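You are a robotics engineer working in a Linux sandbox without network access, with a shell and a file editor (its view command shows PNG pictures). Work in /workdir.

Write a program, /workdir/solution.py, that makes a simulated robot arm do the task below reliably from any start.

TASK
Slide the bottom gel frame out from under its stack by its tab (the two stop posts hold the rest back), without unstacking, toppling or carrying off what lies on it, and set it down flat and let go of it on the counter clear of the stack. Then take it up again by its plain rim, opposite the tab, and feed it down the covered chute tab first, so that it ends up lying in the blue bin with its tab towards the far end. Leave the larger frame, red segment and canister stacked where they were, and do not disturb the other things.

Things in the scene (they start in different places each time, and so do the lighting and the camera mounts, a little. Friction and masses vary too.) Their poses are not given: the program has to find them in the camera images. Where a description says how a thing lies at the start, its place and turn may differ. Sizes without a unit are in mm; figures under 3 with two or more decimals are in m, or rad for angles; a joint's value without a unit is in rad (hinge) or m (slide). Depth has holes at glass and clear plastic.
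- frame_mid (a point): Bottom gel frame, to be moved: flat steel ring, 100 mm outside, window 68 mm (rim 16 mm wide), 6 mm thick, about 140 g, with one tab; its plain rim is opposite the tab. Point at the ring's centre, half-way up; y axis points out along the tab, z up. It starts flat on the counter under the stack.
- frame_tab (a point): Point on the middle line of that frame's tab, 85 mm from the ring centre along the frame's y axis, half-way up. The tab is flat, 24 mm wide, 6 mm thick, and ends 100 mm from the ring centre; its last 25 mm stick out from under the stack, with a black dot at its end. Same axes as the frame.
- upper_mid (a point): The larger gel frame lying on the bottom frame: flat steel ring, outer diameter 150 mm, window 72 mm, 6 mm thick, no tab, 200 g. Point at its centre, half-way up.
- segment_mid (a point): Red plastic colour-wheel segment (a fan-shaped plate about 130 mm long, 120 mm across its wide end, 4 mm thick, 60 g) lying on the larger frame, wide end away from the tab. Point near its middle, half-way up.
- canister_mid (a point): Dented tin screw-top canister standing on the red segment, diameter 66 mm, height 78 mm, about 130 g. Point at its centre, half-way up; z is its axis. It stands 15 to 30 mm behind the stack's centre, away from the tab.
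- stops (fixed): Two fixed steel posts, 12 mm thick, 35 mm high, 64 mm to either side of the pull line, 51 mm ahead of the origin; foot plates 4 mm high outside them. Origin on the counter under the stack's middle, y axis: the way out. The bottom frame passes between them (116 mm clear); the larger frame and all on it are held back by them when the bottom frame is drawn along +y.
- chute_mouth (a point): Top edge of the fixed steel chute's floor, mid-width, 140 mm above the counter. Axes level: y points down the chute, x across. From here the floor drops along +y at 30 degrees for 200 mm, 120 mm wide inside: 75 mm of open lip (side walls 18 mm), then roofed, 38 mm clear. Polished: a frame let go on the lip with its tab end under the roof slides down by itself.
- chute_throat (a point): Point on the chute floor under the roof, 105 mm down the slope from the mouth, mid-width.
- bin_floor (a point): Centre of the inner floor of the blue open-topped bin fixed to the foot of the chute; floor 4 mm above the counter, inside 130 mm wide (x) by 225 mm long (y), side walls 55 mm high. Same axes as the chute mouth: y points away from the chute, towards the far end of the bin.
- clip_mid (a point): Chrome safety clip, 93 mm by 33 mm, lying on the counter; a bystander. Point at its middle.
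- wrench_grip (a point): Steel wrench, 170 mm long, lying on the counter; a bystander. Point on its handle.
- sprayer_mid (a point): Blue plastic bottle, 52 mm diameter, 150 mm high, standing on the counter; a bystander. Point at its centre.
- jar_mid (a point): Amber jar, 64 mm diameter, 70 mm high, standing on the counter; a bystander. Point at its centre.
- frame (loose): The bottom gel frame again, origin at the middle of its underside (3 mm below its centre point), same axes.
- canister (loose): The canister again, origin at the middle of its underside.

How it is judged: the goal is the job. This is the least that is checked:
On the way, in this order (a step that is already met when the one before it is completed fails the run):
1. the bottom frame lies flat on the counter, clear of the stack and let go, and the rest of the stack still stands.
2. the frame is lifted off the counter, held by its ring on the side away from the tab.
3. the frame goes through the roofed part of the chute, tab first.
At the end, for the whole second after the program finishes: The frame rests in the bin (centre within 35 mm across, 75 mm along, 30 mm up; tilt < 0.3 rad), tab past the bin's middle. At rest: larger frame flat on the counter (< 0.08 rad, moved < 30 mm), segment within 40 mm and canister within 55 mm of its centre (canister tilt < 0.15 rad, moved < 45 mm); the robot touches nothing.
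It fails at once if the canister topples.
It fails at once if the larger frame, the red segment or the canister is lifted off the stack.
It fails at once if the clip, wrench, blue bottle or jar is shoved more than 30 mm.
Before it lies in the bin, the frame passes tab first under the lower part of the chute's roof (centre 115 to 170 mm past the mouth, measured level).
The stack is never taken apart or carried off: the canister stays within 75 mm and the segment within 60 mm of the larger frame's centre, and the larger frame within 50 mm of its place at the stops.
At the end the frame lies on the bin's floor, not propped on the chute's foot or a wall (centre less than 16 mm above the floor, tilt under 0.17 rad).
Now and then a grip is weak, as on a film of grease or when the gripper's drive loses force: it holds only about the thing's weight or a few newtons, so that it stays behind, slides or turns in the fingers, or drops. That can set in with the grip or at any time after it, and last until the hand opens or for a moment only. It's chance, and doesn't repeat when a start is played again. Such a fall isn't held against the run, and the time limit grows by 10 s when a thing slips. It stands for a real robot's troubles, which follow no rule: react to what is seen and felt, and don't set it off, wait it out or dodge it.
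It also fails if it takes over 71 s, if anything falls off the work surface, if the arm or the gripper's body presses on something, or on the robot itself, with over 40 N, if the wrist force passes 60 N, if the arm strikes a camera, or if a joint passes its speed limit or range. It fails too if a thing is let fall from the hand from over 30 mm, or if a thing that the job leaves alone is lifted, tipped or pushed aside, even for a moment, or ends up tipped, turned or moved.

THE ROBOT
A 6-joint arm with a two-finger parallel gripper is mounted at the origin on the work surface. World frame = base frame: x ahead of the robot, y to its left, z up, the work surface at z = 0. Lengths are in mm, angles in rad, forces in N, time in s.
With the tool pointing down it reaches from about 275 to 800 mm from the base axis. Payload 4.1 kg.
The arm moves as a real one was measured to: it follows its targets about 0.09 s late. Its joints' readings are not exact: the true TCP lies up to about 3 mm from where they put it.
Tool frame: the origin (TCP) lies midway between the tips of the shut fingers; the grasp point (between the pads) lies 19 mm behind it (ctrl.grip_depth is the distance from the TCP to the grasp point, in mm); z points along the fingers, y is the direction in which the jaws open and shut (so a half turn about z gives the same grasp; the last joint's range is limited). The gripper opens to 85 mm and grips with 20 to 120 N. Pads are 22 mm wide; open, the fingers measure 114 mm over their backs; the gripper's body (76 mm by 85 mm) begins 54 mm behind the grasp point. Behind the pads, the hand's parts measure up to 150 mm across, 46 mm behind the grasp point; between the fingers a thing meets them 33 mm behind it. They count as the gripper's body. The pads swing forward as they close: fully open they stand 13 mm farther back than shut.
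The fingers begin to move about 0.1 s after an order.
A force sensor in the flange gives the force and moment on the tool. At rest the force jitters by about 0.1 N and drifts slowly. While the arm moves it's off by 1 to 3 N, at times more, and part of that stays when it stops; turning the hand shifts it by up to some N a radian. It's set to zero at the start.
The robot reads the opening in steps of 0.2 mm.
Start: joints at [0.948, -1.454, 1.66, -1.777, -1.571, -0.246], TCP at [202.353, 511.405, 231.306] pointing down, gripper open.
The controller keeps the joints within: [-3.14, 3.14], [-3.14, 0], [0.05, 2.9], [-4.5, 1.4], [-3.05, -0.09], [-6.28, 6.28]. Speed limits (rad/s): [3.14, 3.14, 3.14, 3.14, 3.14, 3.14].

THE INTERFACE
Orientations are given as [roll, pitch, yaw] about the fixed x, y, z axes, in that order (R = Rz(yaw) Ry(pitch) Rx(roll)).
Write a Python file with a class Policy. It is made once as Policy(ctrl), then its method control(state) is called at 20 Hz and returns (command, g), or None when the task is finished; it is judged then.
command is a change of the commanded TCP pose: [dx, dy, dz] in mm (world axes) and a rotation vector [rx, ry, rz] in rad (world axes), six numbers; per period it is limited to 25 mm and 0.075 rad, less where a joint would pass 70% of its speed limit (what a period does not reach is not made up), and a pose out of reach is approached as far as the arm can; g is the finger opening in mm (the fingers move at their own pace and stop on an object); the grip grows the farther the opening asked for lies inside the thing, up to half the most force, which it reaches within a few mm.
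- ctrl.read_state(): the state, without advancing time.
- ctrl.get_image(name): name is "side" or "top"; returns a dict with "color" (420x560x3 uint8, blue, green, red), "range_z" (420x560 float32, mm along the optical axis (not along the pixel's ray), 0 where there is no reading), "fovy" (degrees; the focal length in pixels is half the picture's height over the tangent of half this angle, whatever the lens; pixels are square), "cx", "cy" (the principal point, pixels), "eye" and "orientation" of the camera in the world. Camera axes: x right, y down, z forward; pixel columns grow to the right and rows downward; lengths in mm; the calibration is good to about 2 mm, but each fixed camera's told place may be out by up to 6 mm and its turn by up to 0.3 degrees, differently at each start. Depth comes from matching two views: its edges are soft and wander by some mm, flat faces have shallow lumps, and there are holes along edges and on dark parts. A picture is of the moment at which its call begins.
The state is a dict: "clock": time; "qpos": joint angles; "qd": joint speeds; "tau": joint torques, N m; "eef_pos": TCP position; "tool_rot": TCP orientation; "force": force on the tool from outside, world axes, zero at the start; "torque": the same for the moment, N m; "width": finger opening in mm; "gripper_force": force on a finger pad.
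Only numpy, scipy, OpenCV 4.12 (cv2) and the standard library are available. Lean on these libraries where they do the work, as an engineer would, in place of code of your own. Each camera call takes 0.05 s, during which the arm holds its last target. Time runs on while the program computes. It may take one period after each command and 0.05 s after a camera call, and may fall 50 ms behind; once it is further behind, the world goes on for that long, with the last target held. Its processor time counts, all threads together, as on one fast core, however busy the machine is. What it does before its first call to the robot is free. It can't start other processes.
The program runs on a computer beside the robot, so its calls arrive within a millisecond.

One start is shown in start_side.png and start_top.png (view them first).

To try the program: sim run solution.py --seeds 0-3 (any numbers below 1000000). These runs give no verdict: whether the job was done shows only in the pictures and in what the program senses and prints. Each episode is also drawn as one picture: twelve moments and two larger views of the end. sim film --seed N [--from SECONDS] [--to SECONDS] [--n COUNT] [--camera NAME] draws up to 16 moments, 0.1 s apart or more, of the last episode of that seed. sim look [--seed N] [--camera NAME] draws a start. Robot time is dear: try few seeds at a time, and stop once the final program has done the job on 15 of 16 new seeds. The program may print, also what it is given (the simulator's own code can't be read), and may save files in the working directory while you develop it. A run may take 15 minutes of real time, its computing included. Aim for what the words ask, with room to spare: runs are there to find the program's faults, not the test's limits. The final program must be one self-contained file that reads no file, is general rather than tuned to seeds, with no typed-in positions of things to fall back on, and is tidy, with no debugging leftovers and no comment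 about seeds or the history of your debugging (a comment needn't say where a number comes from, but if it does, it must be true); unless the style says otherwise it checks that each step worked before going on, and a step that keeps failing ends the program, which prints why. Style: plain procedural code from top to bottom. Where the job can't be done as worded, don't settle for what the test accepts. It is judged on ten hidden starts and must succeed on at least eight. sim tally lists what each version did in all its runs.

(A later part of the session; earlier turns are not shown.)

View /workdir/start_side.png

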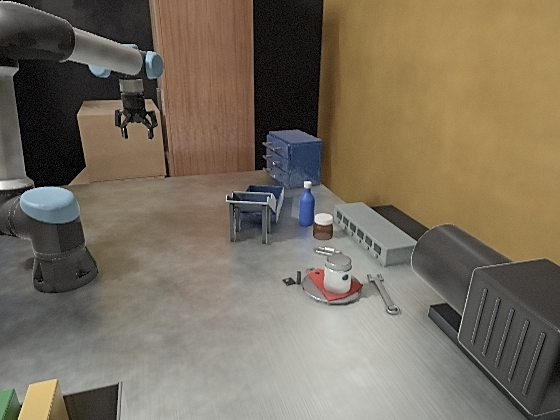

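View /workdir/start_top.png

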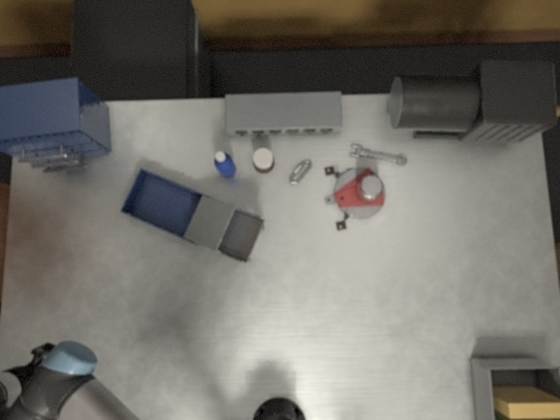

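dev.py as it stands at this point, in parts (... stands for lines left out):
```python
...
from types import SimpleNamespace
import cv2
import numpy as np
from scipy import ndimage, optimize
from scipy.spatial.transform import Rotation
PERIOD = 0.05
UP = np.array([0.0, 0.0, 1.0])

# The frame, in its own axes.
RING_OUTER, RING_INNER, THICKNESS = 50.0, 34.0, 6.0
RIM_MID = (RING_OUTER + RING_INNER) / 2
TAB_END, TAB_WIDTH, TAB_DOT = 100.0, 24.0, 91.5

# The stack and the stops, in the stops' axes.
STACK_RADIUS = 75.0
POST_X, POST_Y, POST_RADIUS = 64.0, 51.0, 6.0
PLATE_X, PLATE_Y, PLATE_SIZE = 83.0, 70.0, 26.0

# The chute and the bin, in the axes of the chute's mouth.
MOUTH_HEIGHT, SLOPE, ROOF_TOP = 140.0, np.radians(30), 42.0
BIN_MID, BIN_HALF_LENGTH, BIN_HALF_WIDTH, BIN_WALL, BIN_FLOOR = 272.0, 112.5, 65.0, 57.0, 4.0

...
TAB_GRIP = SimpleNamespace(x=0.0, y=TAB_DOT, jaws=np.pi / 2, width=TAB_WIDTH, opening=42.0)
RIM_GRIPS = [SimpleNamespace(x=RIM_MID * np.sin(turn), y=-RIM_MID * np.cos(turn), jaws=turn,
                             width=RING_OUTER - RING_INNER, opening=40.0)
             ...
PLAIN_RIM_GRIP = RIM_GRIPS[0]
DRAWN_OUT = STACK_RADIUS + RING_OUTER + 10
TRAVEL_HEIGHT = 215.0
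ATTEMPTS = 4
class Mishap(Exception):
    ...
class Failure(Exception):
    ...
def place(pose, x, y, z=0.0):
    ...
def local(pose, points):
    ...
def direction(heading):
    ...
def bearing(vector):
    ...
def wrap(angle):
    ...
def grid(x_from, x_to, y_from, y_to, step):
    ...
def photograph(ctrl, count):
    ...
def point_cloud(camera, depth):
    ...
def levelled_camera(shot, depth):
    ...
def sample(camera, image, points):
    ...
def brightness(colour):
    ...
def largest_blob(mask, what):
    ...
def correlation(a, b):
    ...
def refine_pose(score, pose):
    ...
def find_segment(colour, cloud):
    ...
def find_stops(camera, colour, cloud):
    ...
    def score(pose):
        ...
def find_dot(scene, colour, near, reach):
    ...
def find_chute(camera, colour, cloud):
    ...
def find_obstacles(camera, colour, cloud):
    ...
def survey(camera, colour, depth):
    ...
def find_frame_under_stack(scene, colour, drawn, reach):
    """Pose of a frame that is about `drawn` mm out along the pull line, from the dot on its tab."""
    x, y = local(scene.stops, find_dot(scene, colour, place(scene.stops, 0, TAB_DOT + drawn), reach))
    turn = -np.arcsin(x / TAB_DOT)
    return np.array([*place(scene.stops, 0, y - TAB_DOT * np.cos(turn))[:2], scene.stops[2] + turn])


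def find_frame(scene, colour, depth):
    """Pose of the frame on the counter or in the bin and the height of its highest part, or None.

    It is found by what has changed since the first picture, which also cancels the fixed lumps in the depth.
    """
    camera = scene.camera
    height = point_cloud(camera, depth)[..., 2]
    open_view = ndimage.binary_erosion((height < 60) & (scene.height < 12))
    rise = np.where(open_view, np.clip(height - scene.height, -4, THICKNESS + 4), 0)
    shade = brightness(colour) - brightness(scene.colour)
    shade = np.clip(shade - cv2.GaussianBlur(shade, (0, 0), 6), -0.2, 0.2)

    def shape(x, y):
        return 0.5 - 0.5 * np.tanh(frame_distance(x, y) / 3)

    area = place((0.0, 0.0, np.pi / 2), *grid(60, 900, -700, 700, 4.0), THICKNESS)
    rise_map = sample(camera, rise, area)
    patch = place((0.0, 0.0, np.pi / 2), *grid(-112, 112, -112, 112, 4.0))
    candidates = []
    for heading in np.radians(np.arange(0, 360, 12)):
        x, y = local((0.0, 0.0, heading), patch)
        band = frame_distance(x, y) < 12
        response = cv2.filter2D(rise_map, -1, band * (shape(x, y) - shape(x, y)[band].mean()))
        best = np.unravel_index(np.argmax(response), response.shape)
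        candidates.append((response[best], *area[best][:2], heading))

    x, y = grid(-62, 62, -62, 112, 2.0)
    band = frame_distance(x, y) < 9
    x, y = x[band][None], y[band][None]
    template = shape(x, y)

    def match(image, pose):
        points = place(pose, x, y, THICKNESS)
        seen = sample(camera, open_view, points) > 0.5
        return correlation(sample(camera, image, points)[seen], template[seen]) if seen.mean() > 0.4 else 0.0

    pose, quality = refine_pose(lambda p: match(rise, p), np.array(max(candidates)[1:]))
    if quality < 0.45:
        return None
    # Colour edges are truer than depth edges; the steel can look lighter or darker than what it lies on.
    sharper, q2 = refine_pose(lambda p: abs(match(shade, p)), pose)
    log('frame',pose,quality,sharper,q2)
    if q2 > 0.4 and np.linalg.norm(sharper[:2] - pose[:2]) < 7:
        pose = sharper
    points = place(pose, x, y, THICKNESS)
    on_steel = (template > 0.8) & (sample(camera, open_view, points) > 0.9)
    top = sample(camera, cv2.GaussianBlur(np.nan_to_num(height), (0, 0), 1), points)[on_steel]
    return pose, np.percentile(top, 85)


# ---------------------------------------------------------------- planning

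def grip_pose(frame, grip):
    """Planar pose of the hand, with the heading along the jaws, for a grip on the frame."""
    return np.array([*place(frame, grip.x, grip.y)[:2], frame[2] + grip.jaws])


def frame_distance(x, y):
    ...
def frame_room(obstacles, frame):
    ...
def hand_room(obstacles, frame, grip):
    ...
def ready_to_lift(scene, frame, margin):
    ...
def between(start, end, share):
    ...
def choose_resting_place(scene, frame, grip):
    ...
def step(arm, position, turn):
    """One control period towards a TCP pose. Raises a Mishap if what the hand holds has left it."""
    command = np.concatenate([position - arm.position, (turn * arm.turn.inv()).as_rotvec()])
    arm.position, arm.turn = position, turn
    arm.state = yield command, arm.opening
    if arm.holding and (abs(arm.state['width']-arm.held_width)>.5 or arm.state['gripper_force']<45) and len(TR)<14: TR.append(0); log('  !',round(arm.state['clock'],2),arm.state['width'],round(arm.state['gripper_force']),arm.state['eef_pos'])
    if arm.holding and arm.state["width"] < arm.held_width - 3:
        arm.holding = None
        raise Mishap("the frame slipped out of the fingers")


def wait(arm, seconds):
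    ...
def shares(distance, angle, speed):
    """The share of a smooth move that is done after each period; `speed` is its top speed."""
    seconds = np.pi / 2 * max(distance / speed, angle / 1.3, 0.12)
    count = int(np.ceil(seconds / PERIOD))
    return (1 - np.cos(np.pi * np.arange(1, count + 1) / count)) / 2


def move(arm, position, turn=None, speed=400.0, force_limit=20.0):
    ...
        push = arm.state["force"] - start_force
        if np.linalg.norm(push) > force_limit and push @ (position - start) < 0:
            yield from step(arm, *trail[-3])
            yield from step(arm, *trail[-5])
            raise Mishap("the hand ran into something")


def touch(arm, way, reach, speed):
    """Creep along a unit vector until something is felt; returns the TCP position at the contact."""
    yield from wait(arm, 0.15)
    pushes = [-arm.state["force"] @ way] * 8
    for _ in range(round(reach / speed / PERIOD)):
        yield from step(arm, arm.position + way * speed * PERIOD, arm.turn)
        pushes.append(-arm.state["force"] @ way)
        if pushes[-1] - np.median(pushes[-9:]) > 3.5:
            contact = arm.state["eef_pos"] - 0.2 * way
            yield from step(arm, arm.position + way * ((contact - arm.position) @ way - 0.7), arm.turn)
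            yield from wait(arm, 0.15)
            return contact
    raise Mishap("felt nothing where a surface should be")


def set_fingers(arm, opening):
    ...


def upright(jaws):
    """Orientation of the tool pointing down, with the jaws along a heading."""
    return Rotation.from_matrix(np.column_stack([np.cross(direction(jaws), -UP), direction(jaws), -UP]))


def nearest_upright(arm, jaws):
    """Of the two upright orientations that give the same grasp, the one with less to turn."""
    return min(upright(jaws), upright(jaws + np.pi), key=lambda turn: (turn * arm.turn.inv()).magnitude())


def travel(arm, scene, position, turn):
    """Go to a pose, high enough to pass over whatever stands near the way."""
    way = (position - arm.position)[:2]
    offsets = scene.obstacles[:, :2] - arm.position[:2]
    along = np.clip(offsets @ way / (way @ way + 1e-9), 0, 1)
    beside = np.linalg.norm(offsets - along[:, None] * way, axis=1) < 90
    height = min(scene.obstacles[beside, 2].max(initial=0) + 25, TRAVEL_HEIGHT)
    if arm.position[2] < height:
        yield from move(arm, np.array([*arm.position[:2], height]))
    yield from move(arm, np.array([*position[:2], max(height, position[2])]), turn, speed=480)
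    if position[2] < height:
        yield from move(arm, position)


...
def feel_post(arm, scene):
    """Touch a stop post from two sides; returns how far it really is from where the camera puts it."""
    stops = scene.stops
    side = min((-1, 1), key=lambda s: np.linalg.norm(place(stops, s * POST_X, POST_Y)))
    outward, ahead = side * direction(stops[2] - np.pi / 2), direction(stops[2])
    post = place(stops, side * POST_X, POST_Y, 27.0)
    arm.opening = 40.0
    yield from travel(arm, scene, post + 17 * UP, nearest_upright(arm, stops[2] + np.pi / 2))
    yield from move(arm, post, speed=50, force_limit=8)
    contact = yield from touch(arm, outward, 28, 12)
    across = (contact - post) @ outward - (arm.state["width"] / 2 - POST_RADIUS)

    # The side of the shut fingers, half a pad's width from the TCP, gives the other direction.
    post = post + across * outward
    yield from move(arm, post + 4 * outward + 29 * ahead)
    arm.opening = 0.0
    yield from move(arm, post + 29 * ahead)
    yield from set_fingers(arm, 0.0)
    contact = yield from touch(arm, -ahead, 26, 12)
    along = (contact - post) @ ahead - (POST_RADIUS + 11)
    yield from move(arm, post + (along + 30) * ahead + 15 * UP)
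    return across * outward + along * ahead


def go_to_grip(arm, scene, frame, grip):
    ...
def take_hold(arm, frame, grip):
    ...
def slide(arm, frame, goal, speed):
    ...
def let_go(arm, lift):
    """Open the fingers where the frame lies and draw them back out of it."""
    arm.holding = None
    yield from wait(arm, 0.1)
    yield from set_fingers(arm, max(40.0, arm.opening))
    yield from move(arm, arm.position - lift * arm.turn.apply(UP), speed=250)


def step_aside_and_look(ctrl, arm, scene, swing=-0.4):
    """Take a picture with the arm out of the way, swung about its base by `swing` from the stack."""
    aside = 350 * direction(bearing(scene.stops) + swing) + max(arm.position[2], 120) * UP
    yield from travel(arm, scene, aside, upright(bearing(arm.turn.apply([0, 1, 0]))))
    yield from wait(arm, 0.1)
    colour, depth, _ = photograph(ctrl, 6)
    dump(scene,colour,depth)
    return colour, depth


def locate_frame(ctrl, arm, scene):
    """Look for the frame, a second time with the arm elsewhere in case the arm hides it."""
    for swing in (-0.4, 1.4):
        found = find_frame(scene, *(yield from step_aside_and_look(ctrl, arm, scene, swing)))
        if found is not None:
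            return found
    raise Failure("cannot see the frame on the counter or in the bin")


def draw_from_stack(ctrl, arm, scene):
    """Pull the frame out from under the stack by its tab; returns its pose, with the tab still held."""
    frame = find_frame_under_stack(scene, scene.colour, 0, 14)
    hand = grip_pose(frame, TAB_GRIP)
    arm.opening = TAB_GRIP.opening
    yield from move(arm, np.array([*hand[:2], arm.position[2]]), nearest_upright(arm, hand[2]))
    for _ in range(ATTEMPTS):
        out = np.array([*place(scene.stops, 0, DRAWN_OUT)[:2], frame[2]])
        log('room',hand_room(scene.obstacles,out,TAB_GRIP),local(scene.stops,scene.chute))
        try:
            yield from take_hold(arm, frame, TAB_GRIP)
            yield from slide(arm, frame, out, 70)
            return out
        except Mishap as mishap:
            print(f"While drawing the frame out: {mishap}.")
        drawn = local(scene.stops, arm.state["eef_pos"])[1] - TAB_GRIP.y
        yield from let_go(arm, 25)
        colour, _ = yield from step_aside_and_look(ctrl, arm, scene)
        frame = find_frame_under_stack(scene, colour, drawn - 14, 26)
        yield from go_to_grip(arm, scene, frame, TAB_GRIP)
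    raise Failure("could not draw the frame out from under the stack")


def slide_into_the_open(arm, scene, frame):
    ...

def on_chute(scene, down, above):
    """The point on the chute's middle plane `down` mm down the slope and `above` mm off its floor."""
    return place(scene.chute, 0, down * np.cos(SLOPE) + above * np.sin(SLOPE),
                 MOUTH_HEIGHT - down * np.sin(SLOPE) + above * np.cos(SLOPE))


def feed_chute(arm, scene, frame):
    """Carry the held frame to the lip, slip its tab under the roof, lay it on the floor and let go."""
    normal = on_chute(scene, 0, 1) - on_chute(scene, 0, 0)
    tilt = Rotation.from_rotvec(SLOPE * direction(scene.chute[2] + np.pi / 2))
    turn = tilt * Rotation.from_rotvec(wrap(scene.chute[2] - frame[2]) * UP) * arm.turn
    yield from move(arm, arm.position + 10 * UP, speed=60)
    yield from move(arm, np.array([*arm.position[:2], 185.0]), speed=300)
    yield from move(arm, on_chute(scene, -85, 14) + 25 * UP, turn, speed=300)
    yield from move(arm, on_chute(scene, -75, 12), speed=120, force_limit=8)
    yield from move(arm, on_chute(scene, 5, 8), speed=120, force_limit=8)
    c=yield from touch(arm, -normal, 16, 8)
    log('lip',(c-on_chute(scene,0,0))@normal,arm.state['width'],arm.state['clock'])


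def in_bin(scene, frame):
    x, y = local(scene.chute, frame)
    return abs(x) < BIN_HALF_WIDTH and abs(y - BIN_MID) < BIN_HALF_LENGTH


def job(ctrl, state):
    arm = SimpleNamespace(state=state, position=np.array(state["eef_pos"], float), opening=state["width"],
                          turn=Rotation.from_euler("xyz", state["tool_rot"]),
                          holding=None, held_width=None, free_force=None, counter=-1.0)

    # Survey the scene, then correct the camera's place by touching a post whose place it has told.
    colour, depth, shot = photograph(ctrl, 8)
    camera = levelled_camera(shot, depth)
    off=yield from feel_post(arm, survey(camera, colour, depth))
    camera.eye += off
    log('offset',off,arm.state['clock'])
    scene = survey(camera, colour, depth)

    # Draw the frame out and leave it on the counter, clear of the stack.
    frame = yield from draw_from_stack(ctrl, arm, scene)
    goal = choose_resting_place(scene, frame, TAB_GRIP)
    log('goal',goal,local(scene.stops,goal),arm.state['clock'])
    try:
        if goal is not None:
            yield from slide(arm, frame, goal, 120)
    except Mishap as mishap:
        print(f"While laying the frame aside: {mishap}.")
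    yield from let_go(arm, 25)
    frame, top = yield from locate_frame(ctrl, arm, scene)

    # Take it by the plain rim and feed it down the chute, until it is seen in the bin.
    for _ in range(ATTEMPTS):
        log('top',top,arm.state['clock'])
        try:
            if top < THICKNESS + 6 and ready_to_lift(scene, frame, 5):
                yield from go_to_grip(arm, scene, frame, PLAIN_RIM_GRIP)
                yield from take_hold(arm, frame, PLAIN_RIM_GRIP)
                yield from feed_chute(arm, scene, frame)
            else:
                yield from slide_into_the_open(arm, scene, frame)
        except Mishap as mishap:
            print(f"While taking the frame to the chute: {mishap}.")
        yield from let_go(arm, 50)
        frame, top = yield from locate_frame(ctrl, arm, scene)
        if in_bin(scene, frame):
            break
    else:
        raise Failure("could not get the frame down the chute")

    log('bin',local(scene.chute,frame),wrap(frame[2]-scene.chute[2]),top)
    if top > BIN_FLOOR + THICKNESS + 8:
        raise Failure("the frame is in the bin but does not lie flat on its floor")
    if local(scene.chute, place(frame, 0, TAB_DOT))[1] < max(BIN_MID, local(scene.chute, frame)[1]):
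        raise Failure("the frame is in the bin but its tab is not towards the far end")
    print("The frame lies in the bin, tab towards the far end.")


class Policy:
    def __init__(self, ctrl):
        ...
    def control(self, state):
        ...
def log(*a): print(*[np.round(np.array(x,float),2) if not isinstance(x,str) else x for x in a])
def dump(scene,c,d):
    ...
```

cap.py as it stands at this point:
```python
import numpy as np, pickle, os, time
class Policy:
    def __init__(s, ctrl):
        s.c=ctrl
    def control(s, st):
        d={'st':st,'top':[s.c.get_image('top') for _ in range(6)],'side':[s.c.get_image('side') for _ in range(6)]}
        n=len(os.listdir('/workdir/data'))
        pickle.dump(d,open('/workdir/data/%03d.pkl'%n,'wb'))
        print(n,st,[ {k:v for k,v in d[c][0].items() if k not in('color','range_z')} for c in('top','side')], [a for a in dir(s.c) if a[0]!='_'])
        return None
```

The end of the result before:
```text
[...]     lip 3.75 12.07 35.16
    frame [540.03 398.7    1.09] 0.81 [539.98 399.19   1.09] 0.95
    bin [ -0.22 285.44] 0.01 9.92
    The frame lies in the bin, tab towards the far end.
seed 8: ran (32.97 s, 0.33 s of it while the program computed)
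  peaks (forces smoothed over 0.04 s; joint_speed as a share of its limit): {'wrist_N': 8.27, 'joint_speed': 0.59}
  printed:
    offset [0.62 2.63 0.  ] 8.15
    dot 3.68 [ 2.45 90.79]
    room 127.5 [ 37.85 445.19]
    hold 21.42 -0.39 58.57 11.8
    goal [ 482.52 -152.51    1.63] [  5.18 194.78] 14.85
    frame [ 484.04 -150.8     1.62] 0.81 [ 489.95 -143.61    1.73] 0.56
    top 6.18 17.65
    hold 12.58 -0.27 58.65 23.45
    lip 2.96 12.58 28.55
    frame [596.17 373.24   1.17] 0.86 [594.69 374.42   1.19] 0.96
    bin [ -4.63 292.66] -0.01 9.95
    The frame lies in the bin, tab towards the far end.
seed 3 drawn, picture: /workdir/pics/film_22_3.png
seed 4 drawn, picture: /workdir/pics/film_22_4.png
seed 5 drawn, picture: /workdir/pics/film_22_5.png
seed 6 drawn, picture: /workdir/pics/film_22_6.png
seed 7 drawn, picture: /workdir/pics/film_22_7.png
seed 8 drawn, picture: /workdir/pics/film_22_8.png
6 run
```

```bash
cd /workdir; python3 - <<'E'
s=open('dev.py').read()
def rep(a,b):
    global s
    assert s.count(a)>=1,a
    s=s.replace(a,b)
def cut(a,b,new):
    global s
    i=s.index(a); j=s.index(b,i); s=s[:i]+new+s[j:]
cut("    shade = brightness(colour) - br","    def shape","\n")
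rep("def find_frame(scene, colour, depth)","def find_frame(scene, depth)")
cut("    def match(image, pose)","    points = place(pose, x, y, THICKNESS)\n    on_steel",'''    def match(pose):
        points = place(pose, x, y, THICKNESS)
        seen = sample(camera, open_view, points) > 0.5
        return correlation(sample(camera, rise, points)[seen], template[seen]) if seen.mean() > 0.3 else 0.0

    pose, quality = refine_pose(match, np.array(max(candidates)[1:]))
    log('frame',pose,quality)
    if quality < 0.45:
        return None
''')
rep('''    return pose, np.percentile(top, 85)
''','''    return pose, np.percentile(top, 85)


def check_stack(scene, depth):
    """The canister's lid must still be seen at its full height over the stack."""
    cloud = point_cloud(scene.camera, depth)
    lid = (np.hypot(*local(scene.stops, cloud)) < STACK_RADIUS + 15) & (np.abs(cloud[..., 2] - LID_HEIGHT) < 10)
    log('lid',lid.sum(),local(scene.stops,cloud[lid].mean(0)),np.median(cloud[lid][:,2]))
    if lid.sum() < 150:
        raise Failure("the canister no longer stands on the stack")
''')
rep("STACK_RADIUS = 75.0\n","STACK_RADIUS, LID_HEIGHT = 75.0, 90.0\n")
cut("def locate_frame","def draw_from_stack",'''def locate_frame(ctrl, arm, scene):
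    """Pose and top height of the frame; looks again if need be, as a dropped frame may still be moving."""
    for _ in range(3):
        _, depth = yield from step_aside_and_look(ctrl, arm, scene)
        found = find_frame(scene, depth)
        if found is not None:
            return found
    raise Failure("cannot see the frame on the counter or in the bin")


''')
cut("def step_aside_and_look","def locate_frame",'''def step_aside_and_look(ctrl, arm, scene):
    """Take a picture with the arm out of the camera's way, and check that the stack still stands."""
    aside = 350 * direction(bearing(scene.stops) - 0.4) + max(arm.position[2], 120) * UP
    yield from travel(arm, scene, aside, upright(bearing(arm.turn.apply([0, 1, 0]))))
    colour, depth, _ = photograph(ctrl, 6)
    dump(scene,colour,depth)
    check_stack(scene, depth)
    return colour, depth


''')
rep("angle / 1.3","angle / 1.15")
rep('''def touch(arm''','''def move_and_confirm(arm, position, turn, speed):
    """A long move in the open; whatever the controller has cut from it is made up afterwards."""
    for _ in range(3):
        yield from move(arm, position, turn, speed)
        yield from wait(arm, 0.15)
        reached, reached_turn = arm.state["eef_pos"], Rotation.from_euler("xyz", arm.state["tool_rot"])
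        if np.linalg.norm(reached - position) < 2 and (turn * reached_turn.inv()).magnitude() < 0.02:
            return
        log('resync',reached-position)
        yield from wait(arm, 0.2)
        arm.position, arm.turn = np.array(arm.state["eef_pos"]), Rotation.from_euler("xyz", arm.state["tool_rot"])
    raise Failure("the arm does not reach the pose asked of it")


def touch(arm''')
rep("yield from move(arm, np.array([*position[:2], max(height, position[2])]), turn, speed=480)","yield from move_and_confirm(arm, np.array([*position[:2], max(height, position[2])]), turn, 460)")
cut("def nearest_upright","def travel",'''def nearest_upright(arm, jaws):
    """Of the two upright orientations for a grasp, the nearer, unless it winds the last joint too far."""
    def cost(turn):
        swing = (turn * arm.turn.inv()).as_rotvec()[2]
        return abs(swing) + 3 * max(abs(arm.state["qpos"][5] - swing) - 2.5, 0)

    return min(upright(jaws), upright(jaws + np.pi), key=cost)


''')
rep('''    return across * outward + along * ahead
''','''    if np.hypot(across, along) > 13:
        raise Mishap("what was felt is too far from where the post is seen")
    return across * outward + along * ahead


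def calibrate(arm, scene):
    """Correct the camera's place, so that what it sees agrees with what the hand feels."""
    for _ in range(2):
        try:
            scene.camera.eye += off_log((yield from feel_post(arm, scene)))
            return
        except Mishap as mishap:
            print(f"While feeling for the post: {mishap}.")
    raise Failure("could not find the stop post by touch")
''')
cut("    off=yield from feel_post","    scene = survey(camera, colour, depth)\n\n","    yield from calibrate(arm, survey(camera, colour, depth))\n")
cut("def feed_chute","def in_bin",'''def feed_chute(arm, scene, frame):
    """Carry the held frame to the lip, slip its tab under the roof and lay it on the chute's floor.

    If the way is blocked, the frame is taken back and set down where it came from.
    """
    start, start_turn = arm.position, arm.turn
    raised = np.array([*start[:2], MOUTH_HEIGHT + 45])
    hover = on_chute(scene, -85, 14) + 25 * UP
    normal = on_chute(scene, 0, 1) - on_chute(scene, 0, 0)
    swing = wrap(scene.chute[2] - frame[2])
    level = Rotation.from_rotvec(swing * UP) * start_turn
    sloping = Rotation.from_rotvec(SLOPE * direction(scene.chute[2] + np.pi / 2)) * level

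    way_back = []
    try:
        yield from move(arm, start + 10 * UP, speed=60)
        INJ.append(arm.state['clock'])
        yield from move(arm, raised, speed=300)
        way_back.append((raised, start_turn))
        if abs(swing) > 1:
            yield from move(arm, raised, level)
            way_back.append((raised, level))
        yield from move_and_confirm(arm, hover, sloping, 300)
        way_back.append((hover, sloping))
        yield from move(arm, on_chute(scene, -75, 12), speed=120, force_limit=8)
        way_back.append((arm.position, sloping))
        yield from move(arm, on_chute(scene, 5, 8), speed=120, force_limit=8)
        way_back.append((arm.position, sloping))
        c=yield from touch(arm, -normal, 16, 8)
        log('lip',(c-on_chute(scene,0,0))@normal,arm.state['width'],arm.state['clock'])
    except Mishap:
        if arm.holding:
            for position, turn in reversed(way_back):
                yield from move(arm, position, turn, speed=200)
            yield from move(arm, start + 8 * UP, speed=150)
            yield from touch(arm, -UP, 14, 6)
        raise


''')
rep("    log('goal',goal,local(scene.stops,goal),arm.state['clock'])\n","    if goal is not None: log('goal',goal,local(scene.stops,goal),arm.state['clock'])\n")
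rep("len(TR)<14","len(TR)<8 and (abs(arm.state['width']-arm.held_width)>.8 or arm.state['gripper_force']<45)")
s+='''INJ=[]
def off_log(o): log('offset',o); return o
'''
open('dev.py','w').write(s)
E
cat > mkinj.py <<'E'
import sys
s=open('dev.py').read()
s=s.replace("    arm.state = yield command, arm.opening\n","""    if INJ and len(INJ)==1 and 'T' not in globals(): globals()['T']=%s+(abs(arm.position[0])*7.3%%1)*%s; log('inject at',T)
    drop = len(INJ)==1 and arm.holding and 0<arm.state['clock']-INJ[0]-T<0.25
    arm.state = yield command, 19 if drop else arm.opening
"""%(sys.argv[1],sys.argv[2]))
open('inj.py','w').write(s)
E
python3 mkinj.py 0.5 2.5; rm d2/*; sim run inj.py --seeds 10-15
```

```text
seed 10: ran (43.98 s, 0.43 s of it while the program computed)
  peaks (forces smoothed over 0.04 s; joint_speed as a share of its limit): {'wrist_N': 7.63, 'joint_speed': 0.54}
  printed:
    offset [2.18 5.32 0.  ]
    dot 3.06 [-2.48 91.2 ]
    room 37.67 [-67.36 481.38]
    hold 21.25 -0.12 58.69 11.85
    goal [ 591.16 -190.97    1.48] [ -7.11 194.58] 14.9
    lid 279.0 [-5.91 -9.92] 87.26
    frame [ 595.18 -191.63    1.51] 0.82
    top 6.1 18.25
    hold 12.75 0.05 60.72 24.42
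    inject at 0.65
      ! 25.57 18.19 0.0 [ 592.8  -233.66  169.84]
      ! 25.62 19.04 0.0 [ 592.84 -233.69  176.82]
      ! 25.67 19.04 0.0 [ 592.86 -233.67  181.58]
      ! 25.72 19.04 0.0 [ 592.83 -233.62  184.17]
      ! 25.77 19.04 0.0 [ 592.68 -233.15  185.08]
      ! 25.82 13.09 0.0 [ 592.34 -231.54  185.3 ]
      ! 25.87 7.48 0.0 [ 591.93 -228.55  185.63]
    While taking the frame to the chute: the frame slipped out of the fingers.
    lid 287.0 [ -4.88 -10.98] 87.14
    frame [ 623.01 -183.03    1.4 ] 0.8
    top 5.77 28.27
    hold 12.58 0.06 60.02 33.96
    lip 3.2 12.58 39.31
    lid 280.0 [ -5.86 -10.87] 87.19
    frame [580.96 380.76   1.57] 0.79
    bin [ -6.1  280.17] 0.08 10.1
    The frame lies in the bin, tab towards the far end.
seed 11: ran (54.29 s, 0.54 s of it while the program computed)
  peaks (forces smoothed over 0.04 s; joint_speed as a share of its limit): {'wrist_N': 16.21, 'joint_speed': 0.69}
  printed:
    offset [2.85 2.01 0.  ]
    dot 3.64 [ 1.79 92.52]
    room 128.81 [-83.4  568.41]
    hold 21.25 -0.54 58.55 12.1
    goal [ 450.79 -241.51    1.28] [ 27.76 184.29] 15.15
    lid 342.0 [  1.45 -13.38] 87.5
    frame [ 451.38 -240.75    1.27] 0.82
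    top 6.87 18.3
    hold 12.58 -0.31 60.31 24.51
    inject at 2.15
      ! 27.11 18.02 0.0 [431.86 -15.83 209.36]
      ! 27.16 19.04 0.0 [431.54  -2.72 210.61]
      ! 27.21 19.04 0.0 [431.2    9.84 211.79]
      ! 27.26 19.04 0.0 [430.88  21.77 212.93]
      ! 27.31 19.04 0.0 [430.56  32.99 213.96]
      ! 27.36 13.09 0.0 [430.26  43.43 214.92]
      ! 27.41 7.48 0.0 [430.    53.04 215.81]
    While taking the frame to the chute: the frame slipped out of the fingers.
    lid 347.0 [  2.29 -13.82] 87.4
    frame [446.07  57.91   1.32] 0.83
    top 6.37 30.26
    hold 12.58 -0.43 59.04 35.94
    lid 342.0 [  1.94 -13.32] 87.56
    frame [446.41  20.68   1.31] 0.83
    top 6.37 39.04
    hold 12.58 -0.48 58.66 44.52
    lip 1.68 12.58 49.42
    lid 336.0 [  2.25 -13.06] 87.76
    frame [539.61 426.58   1.62] 0.82
    bin [ 15.26 283.33] 0.33 9.83
    The frame lies in the bin, tab towards the far end.
seed 12: ran (42.6 s, 0.45 s of it while the program computed)
  peaks (forces smoothed over 0.04 s; joint_speed as a share of its limit): {'wrist_N': 14.5, 'joint_speed': 0.57}
  printed:
    offset [4.46 0.31 0.  ]
    dot 3.66 [ 3.51 90.03]
    room -20.17 [-61.63 467.07]
    hold 21.42 -0.38 58.86 11.65
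    goal [487.52 -50.12   1.52] [-40.49 194.67] 14.75
    lid 312.0 [ -0.65 -11.38] 87.13
    frame [489.32 -49.49   1.53] 0.85
    top 6.73 17.85
    hold 12.58 -0.37 60.17 24.08
    inject at 0.51
      ! 25.08 18.02 0.0 [487.91 -91.58 138.46]
      ! 25.13 19.04 0.0 [487.97 -91.61 150.46]
      ! 25.18 19.04 0.0 [487.97 -91.59 160.99]
      ! 25.23 19.04 0.0 [487.97 -91.59 169.82]
      ! 25.28 19.04 0.0 [487.97 -91.58 176.71]
      ! 25.33 13.09 0.0 [487.94 -91.57 181.45]
      ! 25.38 7.48 0.0 [487.89 -91.52 184.  ]
    While taking the frame to the chute: the frame slipped out of the fingers.
    lid 308.0 [ -0.98 -10.72] 87.27
    frame [507.13 -41.63   1.54] 0.82
    top 6.34 27.43
    hold 12.58 -0.27 60.54 32.77
    lip 3.98 12.58 37.92
    lid 302.0 [ -1.06 -10.65] 86.76
    frame [512.19 497.62   1.89] 0.81
    bin [ 18.   278.01] 0.41 10.66
    The frame lies in the bin, tab towards the far end.
seed 13: ran (1.7 s)
  peaks (forces smoothed over 0.04 s; joint_speed as a share of its limit): {'wrist_N': 0.02, 'joint_speed': 0.0}
  printed:
    Giving up: cannot see the blue bin.
seed 14: ran (33.49 s, 0.24 s of it while the program computed)
  peaks (forces smoothed over 0.04 s; joint_speed as a share of its limit): {'wrist_N': 13.3, 'joint_speed': 0.58}
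  printed:
    offset [ 1.85 -4.31 -0.  ]
    dot 2.95 [-0.91 90.85]
    room 17.19 [ 12.52 340.55]
    hold 21.25 -0.34 58.9 12.7
    goal [ 432.26 -172.05    1.66] [-88.59 181.39] 15.75
    lid 278.0 [ -5.43 -13.14] 86.71
    frame [ 432.31 -171.19    1.67] 0.86
    top 6.25 19.55
    hold 12.58 -0.38 58.87 25.78
    inject at 2.86
      ! 29.13 18.02 0.0 [440.38  -8.67 166.34]
      ! 29.18 19.04 0.0 [441.87  -3.94 163.16]
      ! 29.23 19.04 0.0 [443.33   0.71 160.02]
      ! 29.28 19.04 0.0 [444.68   5.15 157.  ]
      ! 29.33 19.04 0.0 [445.96   9.31 154.2 ]
      ! 29.38 13.09 0.0 [447.11  13.07 151.64]
      ! 29.43 7.48 0.0 [448.11  16.34 149.42]
    While taking the frame to the chute: the frame slipped out of the fingers.
    lid 272.0 [ -5.49 -13.28] 86.5
    frame [528.97 260.96   1.24] 0.85
    bin [  4.92 258.1 ] -0.03 11.3
    The frame lies in the bin, tab towards the far end.
seed 15: ran (44.14 s, 0.34 s of it while the program computed)
  peaks (forces smoothed over 0.04 s; joint_speed as a share of its limit): {'wrist_N': 21.95, 'joint_speed': 0.55}
  printed:
    offset [-1.    1.53  0.  ]
    dot 2.48 [ 1.66 90.8 ]
    room 53.5 [ 36.1  330.28]
    hold 21.25 -0.61 58.52 11.9
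    goal [368.25 -46.8    0.96] [-89.87 178.85] 14.95
    lid 340.0 [ -0.66 -19.94] 87.26
    frame [367.82 -44.75   0.93] 0.81
    top 6.09 19.6
    hold 12.75 -0.5 58.72 25.81
    inject at 0.81
      ! 27.11 18.19 0.0 [343.02 -78.55 183.89]
      ! 27.16 19.04 0.0 [343.56 -78.24 184.9 ]
      ! 27.21 19.04 0.0 [345.29 -77.3  185.49]
      ! 27.26 19.04 0.0 [348.6  -75.6  186.22]
      ! 27.31 19.04 0.0 [353.57 -73.09 187.24]
      ! 27.36 13.09 0.0 [360.08 -69.75 188.56]
      ! 27.41 7.48 0.0 [368.02 -65.73 190.17]
    While taking the frame to the chute: the frame slipped out of the fingers.
    lid 332.0 [ -0.38 -19.04] 86.93
    frame [360.45 -21.88   1.06] 0.83
    top 5.93 29.41
    hold 12.58 -0.59 58.21 34.58
    lip 1.96 12.58 39.72
    lid 347.0 [ -0.14 -18.91] 86.84
    frame [534.21 372.92   1.4 ] 0.84
    bin [ -1.21 295.06] -0.12 10.29
    The frame lies in the bin, tab towards the far end.
seed 10 drawn, picture: /workdir/pics/film_28_10.png
seed 11 drawn, picture: /workdir/pics/film_28_11.png
seed 12 drawn, picture: /workdir/pics/film_28_12.png
seed 14 drawn, picture: /workdir/pics/film_28_14.png
seed 15 drawn, picture: /workdir/pics/film_28_15.png
6 run
```

```bash
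cd /workdir; sed -i "s/; *print(n,st.*//; s/^        print(n,st.*//; s/,'side':\[s.c.get_image('side') for _ in range(6)\]//; s/n=len(os.listdir('\/workdir\/data'))/n=100+int(d['top'][0]['eye'][0]*1000)%900/" cap.py; sim run cap.py --seeds 12-39 | grep -c ran; cat > v4.py <<'E'
from dev import *
import dev,pickle,glob
dev.log=lambda *a:0
T=[]
class C:
    def __init__(s,d): s.d=d['top']; s.i=0
    def get_image(s,n): s.i+=1; return s.d[s.i%6]
for f in sorted(glob.glob('data/*.pkl')):
    d=pickle.load(open(f,'rb')); c,z,sh=photograph(C(d),6); cam=levelled_camera(sh,z); im=cv2.resize(c.astype(np.uint8),None,fx=2,fy=2)
    def px(P):
        q=(P-cam.eye)@cam.axes; return (2*np.c_[cam.cx+cam.focal*q[:,0]/q[:,2],cam.cy+cam.focal*q[:,1]/q[:,2]]).astype(int)
    bad=False
    try:
        sc=survey(cam,c,z); fr=find_frame_under_stack(sc,c,0,14)
        out=np.array([*place(sc.stops,0,DRAWN_OUT)[:2],fr[2]]); g=choose_resting_place(sc,out,TAB_GRIP)
        room=hand_room(sc.obstacles,out,TAB_GRIP)
        print(f,sc.stops.round(2),np.round(local(sc.stops,fr),1),round(fr[2]-sc.stops[2],2),'chute',np.round(local(sc.stops,sc.chute)),sc.chute[2].round(2),'room',round(room),g is not None and (np.round(local(sc.stops,g)),round(g[2]-fr[2],1)))
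        for p in px(sc.obstacles): cv2.circle(im,p,0,(0,0,255) ,1)
        for p in px(place(grip_pose(out,TAB_GRIP),np.array([0.]),0,0)): cv2.circle(im,p,4,(0,255,0),1)
        bad=room<18 or g is None
    except Failure as e: print(f,e); bad=True
    if bad: cv2.putText(im,f,(130,200),0,.7,(0,255,255)); T.append(im[170:690,120:920])
while len(T)%2: T.append(T[0]*0)
if T: cv2.imwrite('a.png',np.vstack([np.hstack(T[i:i+2]) for i in range(0,min(len(T),8),2)]))
E
python3 v4.py
```

View /workdir/a.png

```text
28
data/000.pkl [ 392.79 -267.99    1.66] [ 0.  -0.6] -0.02 chute [102. 293.] 1.23 room 31 (array([-36., 178.]), np.float64(-0.4))
data/001.pkl [ 506.48 -413.54    1.22] [0.  0.9] -0.06 chute [-170.  399.] 1.43 room 20 (array([-21., 191.]), np.float64(0.0))
data/002.pkl [ 580.75 -376.53    1.88] [-0. -1.] 0.0 chute [143. 357.] 1.53 room 83 (array([-26., 185.]), np.float64(0.0))
data/003.pkl [ 467.83 -317.97    1.23] [-0.  -0.2] 0.01 chute [  3. 297.] 1.37 room 18 (array([-133.,  151.]), np.float64(-0.4))
data/004.pkl [ 561.   -254.75    1.45] [-0.   0.5] -0.04 chute [-95. 324.] 1.13 room 24 (array([ 55., 182.]), np.float64(0.8))
data/005.pkl [ 543.28 -305.44    1.44] [ 0.  -0.5] -0.03 chute [-204.  464.] 1.08 room 81 (array([ 34., 180.]), np.float64(0.0))
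data/006.pkl [ 426.5  -290.66    1.42] [0. 1.] 0.04 chute [-93. 426.] 1.08 room 128 (array([ -9., 194.]), np.float64(0.0))
data/007.pkl [ 458.96 -275.91    1.59] [0.  0.5] -0.04 chute [ 60. 327.] 1.3 room 50 (array([-59., 176.]), np.float64(0.4))
data/110.pkl [ 436.65 -236.48    1.81] [0.  0.1] -0.05 chute [112. 269.] 1.25 room 18 (array([-29., 183.]), np.float64(0.4))
data/147.pkl [ 499.23 -215.09    1.65] [0.  0.5] 0.01 chute [ 52. 302.] 1.29 room 19 (array([-98., 163.]), np.float64(-0.4))
data/224.pkl [ 580.01 -306.83    1.76] [ 0.  -0.7] -0.04 chute [-68. 445.] 1.48 room 74 (array([-32., 182.]), np.float64(0.0))
data/249.pkl [ 593.05 -287.17    2.06] [-0.  -0.6] 0.01 chute [ 13. 340.] 1.27 room 17 (array([-89., 182.]), np.float64(-0.4))
data/382.pkl [ 521.92 -245.36    1.56] [-0.  -1.4] -0.03 chute [-62. 467.] 1.48 room -20 (array([-41., 195.]), np.float64(0.0))
data/499.pkl [ 394.8  -415.98    1.55] [-0.  1.] 0.04 chute [ 78. 595.] 1.37 room 134 (array([ -1., 195.]), np.float64(0.0))
data/526.pkl [ 541.92 -325.46    1.99] [-0.  -1.2] 0.06 chute [ 69. 360.] 1.21 room 49 (array([-20., 188.]), np.float64(0.0))
data/549.pkl [ 441.41 -378.31    1.11] [-0.   1.1] -0.01 chute [-192.  396.] 1.07 room 113 (array([ 18., 189.]), np.float64(0.0))
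data/551.pkl [ 522.51 -249.94    1.56] [ 0. -1.] 0.01 chute [-39. 219.] 1.22 room -45 (array([-160.,  114.]), np.float64(0.4))
data/569.pkl [ 455.25 -443.58    1.37] [ 0.  -1.4] 0.05 chute [-97. 553.] 1.13 room 122 (array([ 31., 182.]), np.float64(0.0))
data/597.pkl [ 502.94 -426.49    1.66] [0.  0.9] 0.04 chute [ 54. 578.] 1.32 room 131 (array([-36., 179.]), np.float64(0.0))
data/637.pkl [ 569.08 -242.33    1.84] [-0.   0.3] -0.06 chute [-20. 339.] 1.52 room 21 (array([-28., 184.]), np.float64(0.8))
data/639.pkl [ 521.77 -429.      1.54] [ 0.  -0.8] -0.04 chute [-96. 500.] 1.32 room 133 (array([ -2., 195.]), np.float64(0.0))
data/682.pkl cannot see the blue bin
data/704.pkl [ 492.37 -441.61    1.52] [ 0.  -0.6] 0.03 chute [ -9. 560.] 1.26 room 108 (array([ -3., 195.]), np.float64(0.0))
data/730.pkl [ 624.66 -236.      1.79] [0. 1.] -0.06 chute [-107.  296.] 1.24 room -9 (array([-165.,  131.]), np.float64(-0.4))
data/752.pkl [ 448.73 -272.17    1.61] [ 0.  -0.1] -0.04 chute [ 51. 295.] 1.52 room 25 (array([-99., 159.]), np.float64(-0.4))
data/805.pkl [ 455.32 -205.27    1.36] [ 0.  -1.1] 0.06 chute [-31. 325.] 1.36 room 7 (array([-106.,  153.]), np.float64(-0.4))
data/807.pkl [ 465.11 -390.9     1.47] [ 0.  -0.7] 0.03 chute [-21. 532.] 1.29 room 127 (array([ -6., 195.]), np.float64(0.0))
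data/813.pkl [ 423.91 -240.89    1.38] [-0.  -0.6] -0.02 chute [ 37. 330.] 1.52 room 53 (array([-90., 179.]), np.float64(-0.4))
data/833.pkl [ 555.75 -274.69    1.48] [-0.  -0.5] -0.0 chute [-94. 260.] 1.22 room -25 False
data/841.pkl [ 599.13 -349.94    1.32] [-0.   0.3] -0.03 chute [-233.  358.] 1.46 room 24 (array([-54., 183.]), np.float64(0.4))
data/867.pkl [ 518.94 -386.82    1.14] [-0.  -0.4] 0.01 chute [-117.  354.] 1.29 room 62 (array([ 20., 188.]), np.float64(0.0))
data/930.pkl [ 421.59 -412.81    1.46] [-0.   0.3] -0.03 chute [  0. 552.] 1.27 room 131 (array([ 35., 179.]), np.float64(0.0))
data/934.pkl [ 426.38 -287.84    1.5 ] [-0.   0.9] -0.04 chute [ 18. 310.] 1.17 room 16 (array([-102.,  168.]), np.float64(-0.4))
data/948.pkl [ 481.37 -289.61    1.59] [-0.   0.5] 0.02 chute [ 56. 383.] 1.29 room 96 (array([  1., 195.]), np.float64(0.0))
data/949.pkl [ 442.1  -446.73    1.44] [-0.  -0.9] 0.04 chute [ -2. 454.] 1.33 room 120 (array([ -8., 194.]), np.float64(0.0))
data/994.pkl [ 412.1  -416.87    1.4 ] [-0.  -0.6] -0.02 chute [-59. 585.] 1.18 room 129 (array([ 33., 181.]), np.float64(0.0))
```

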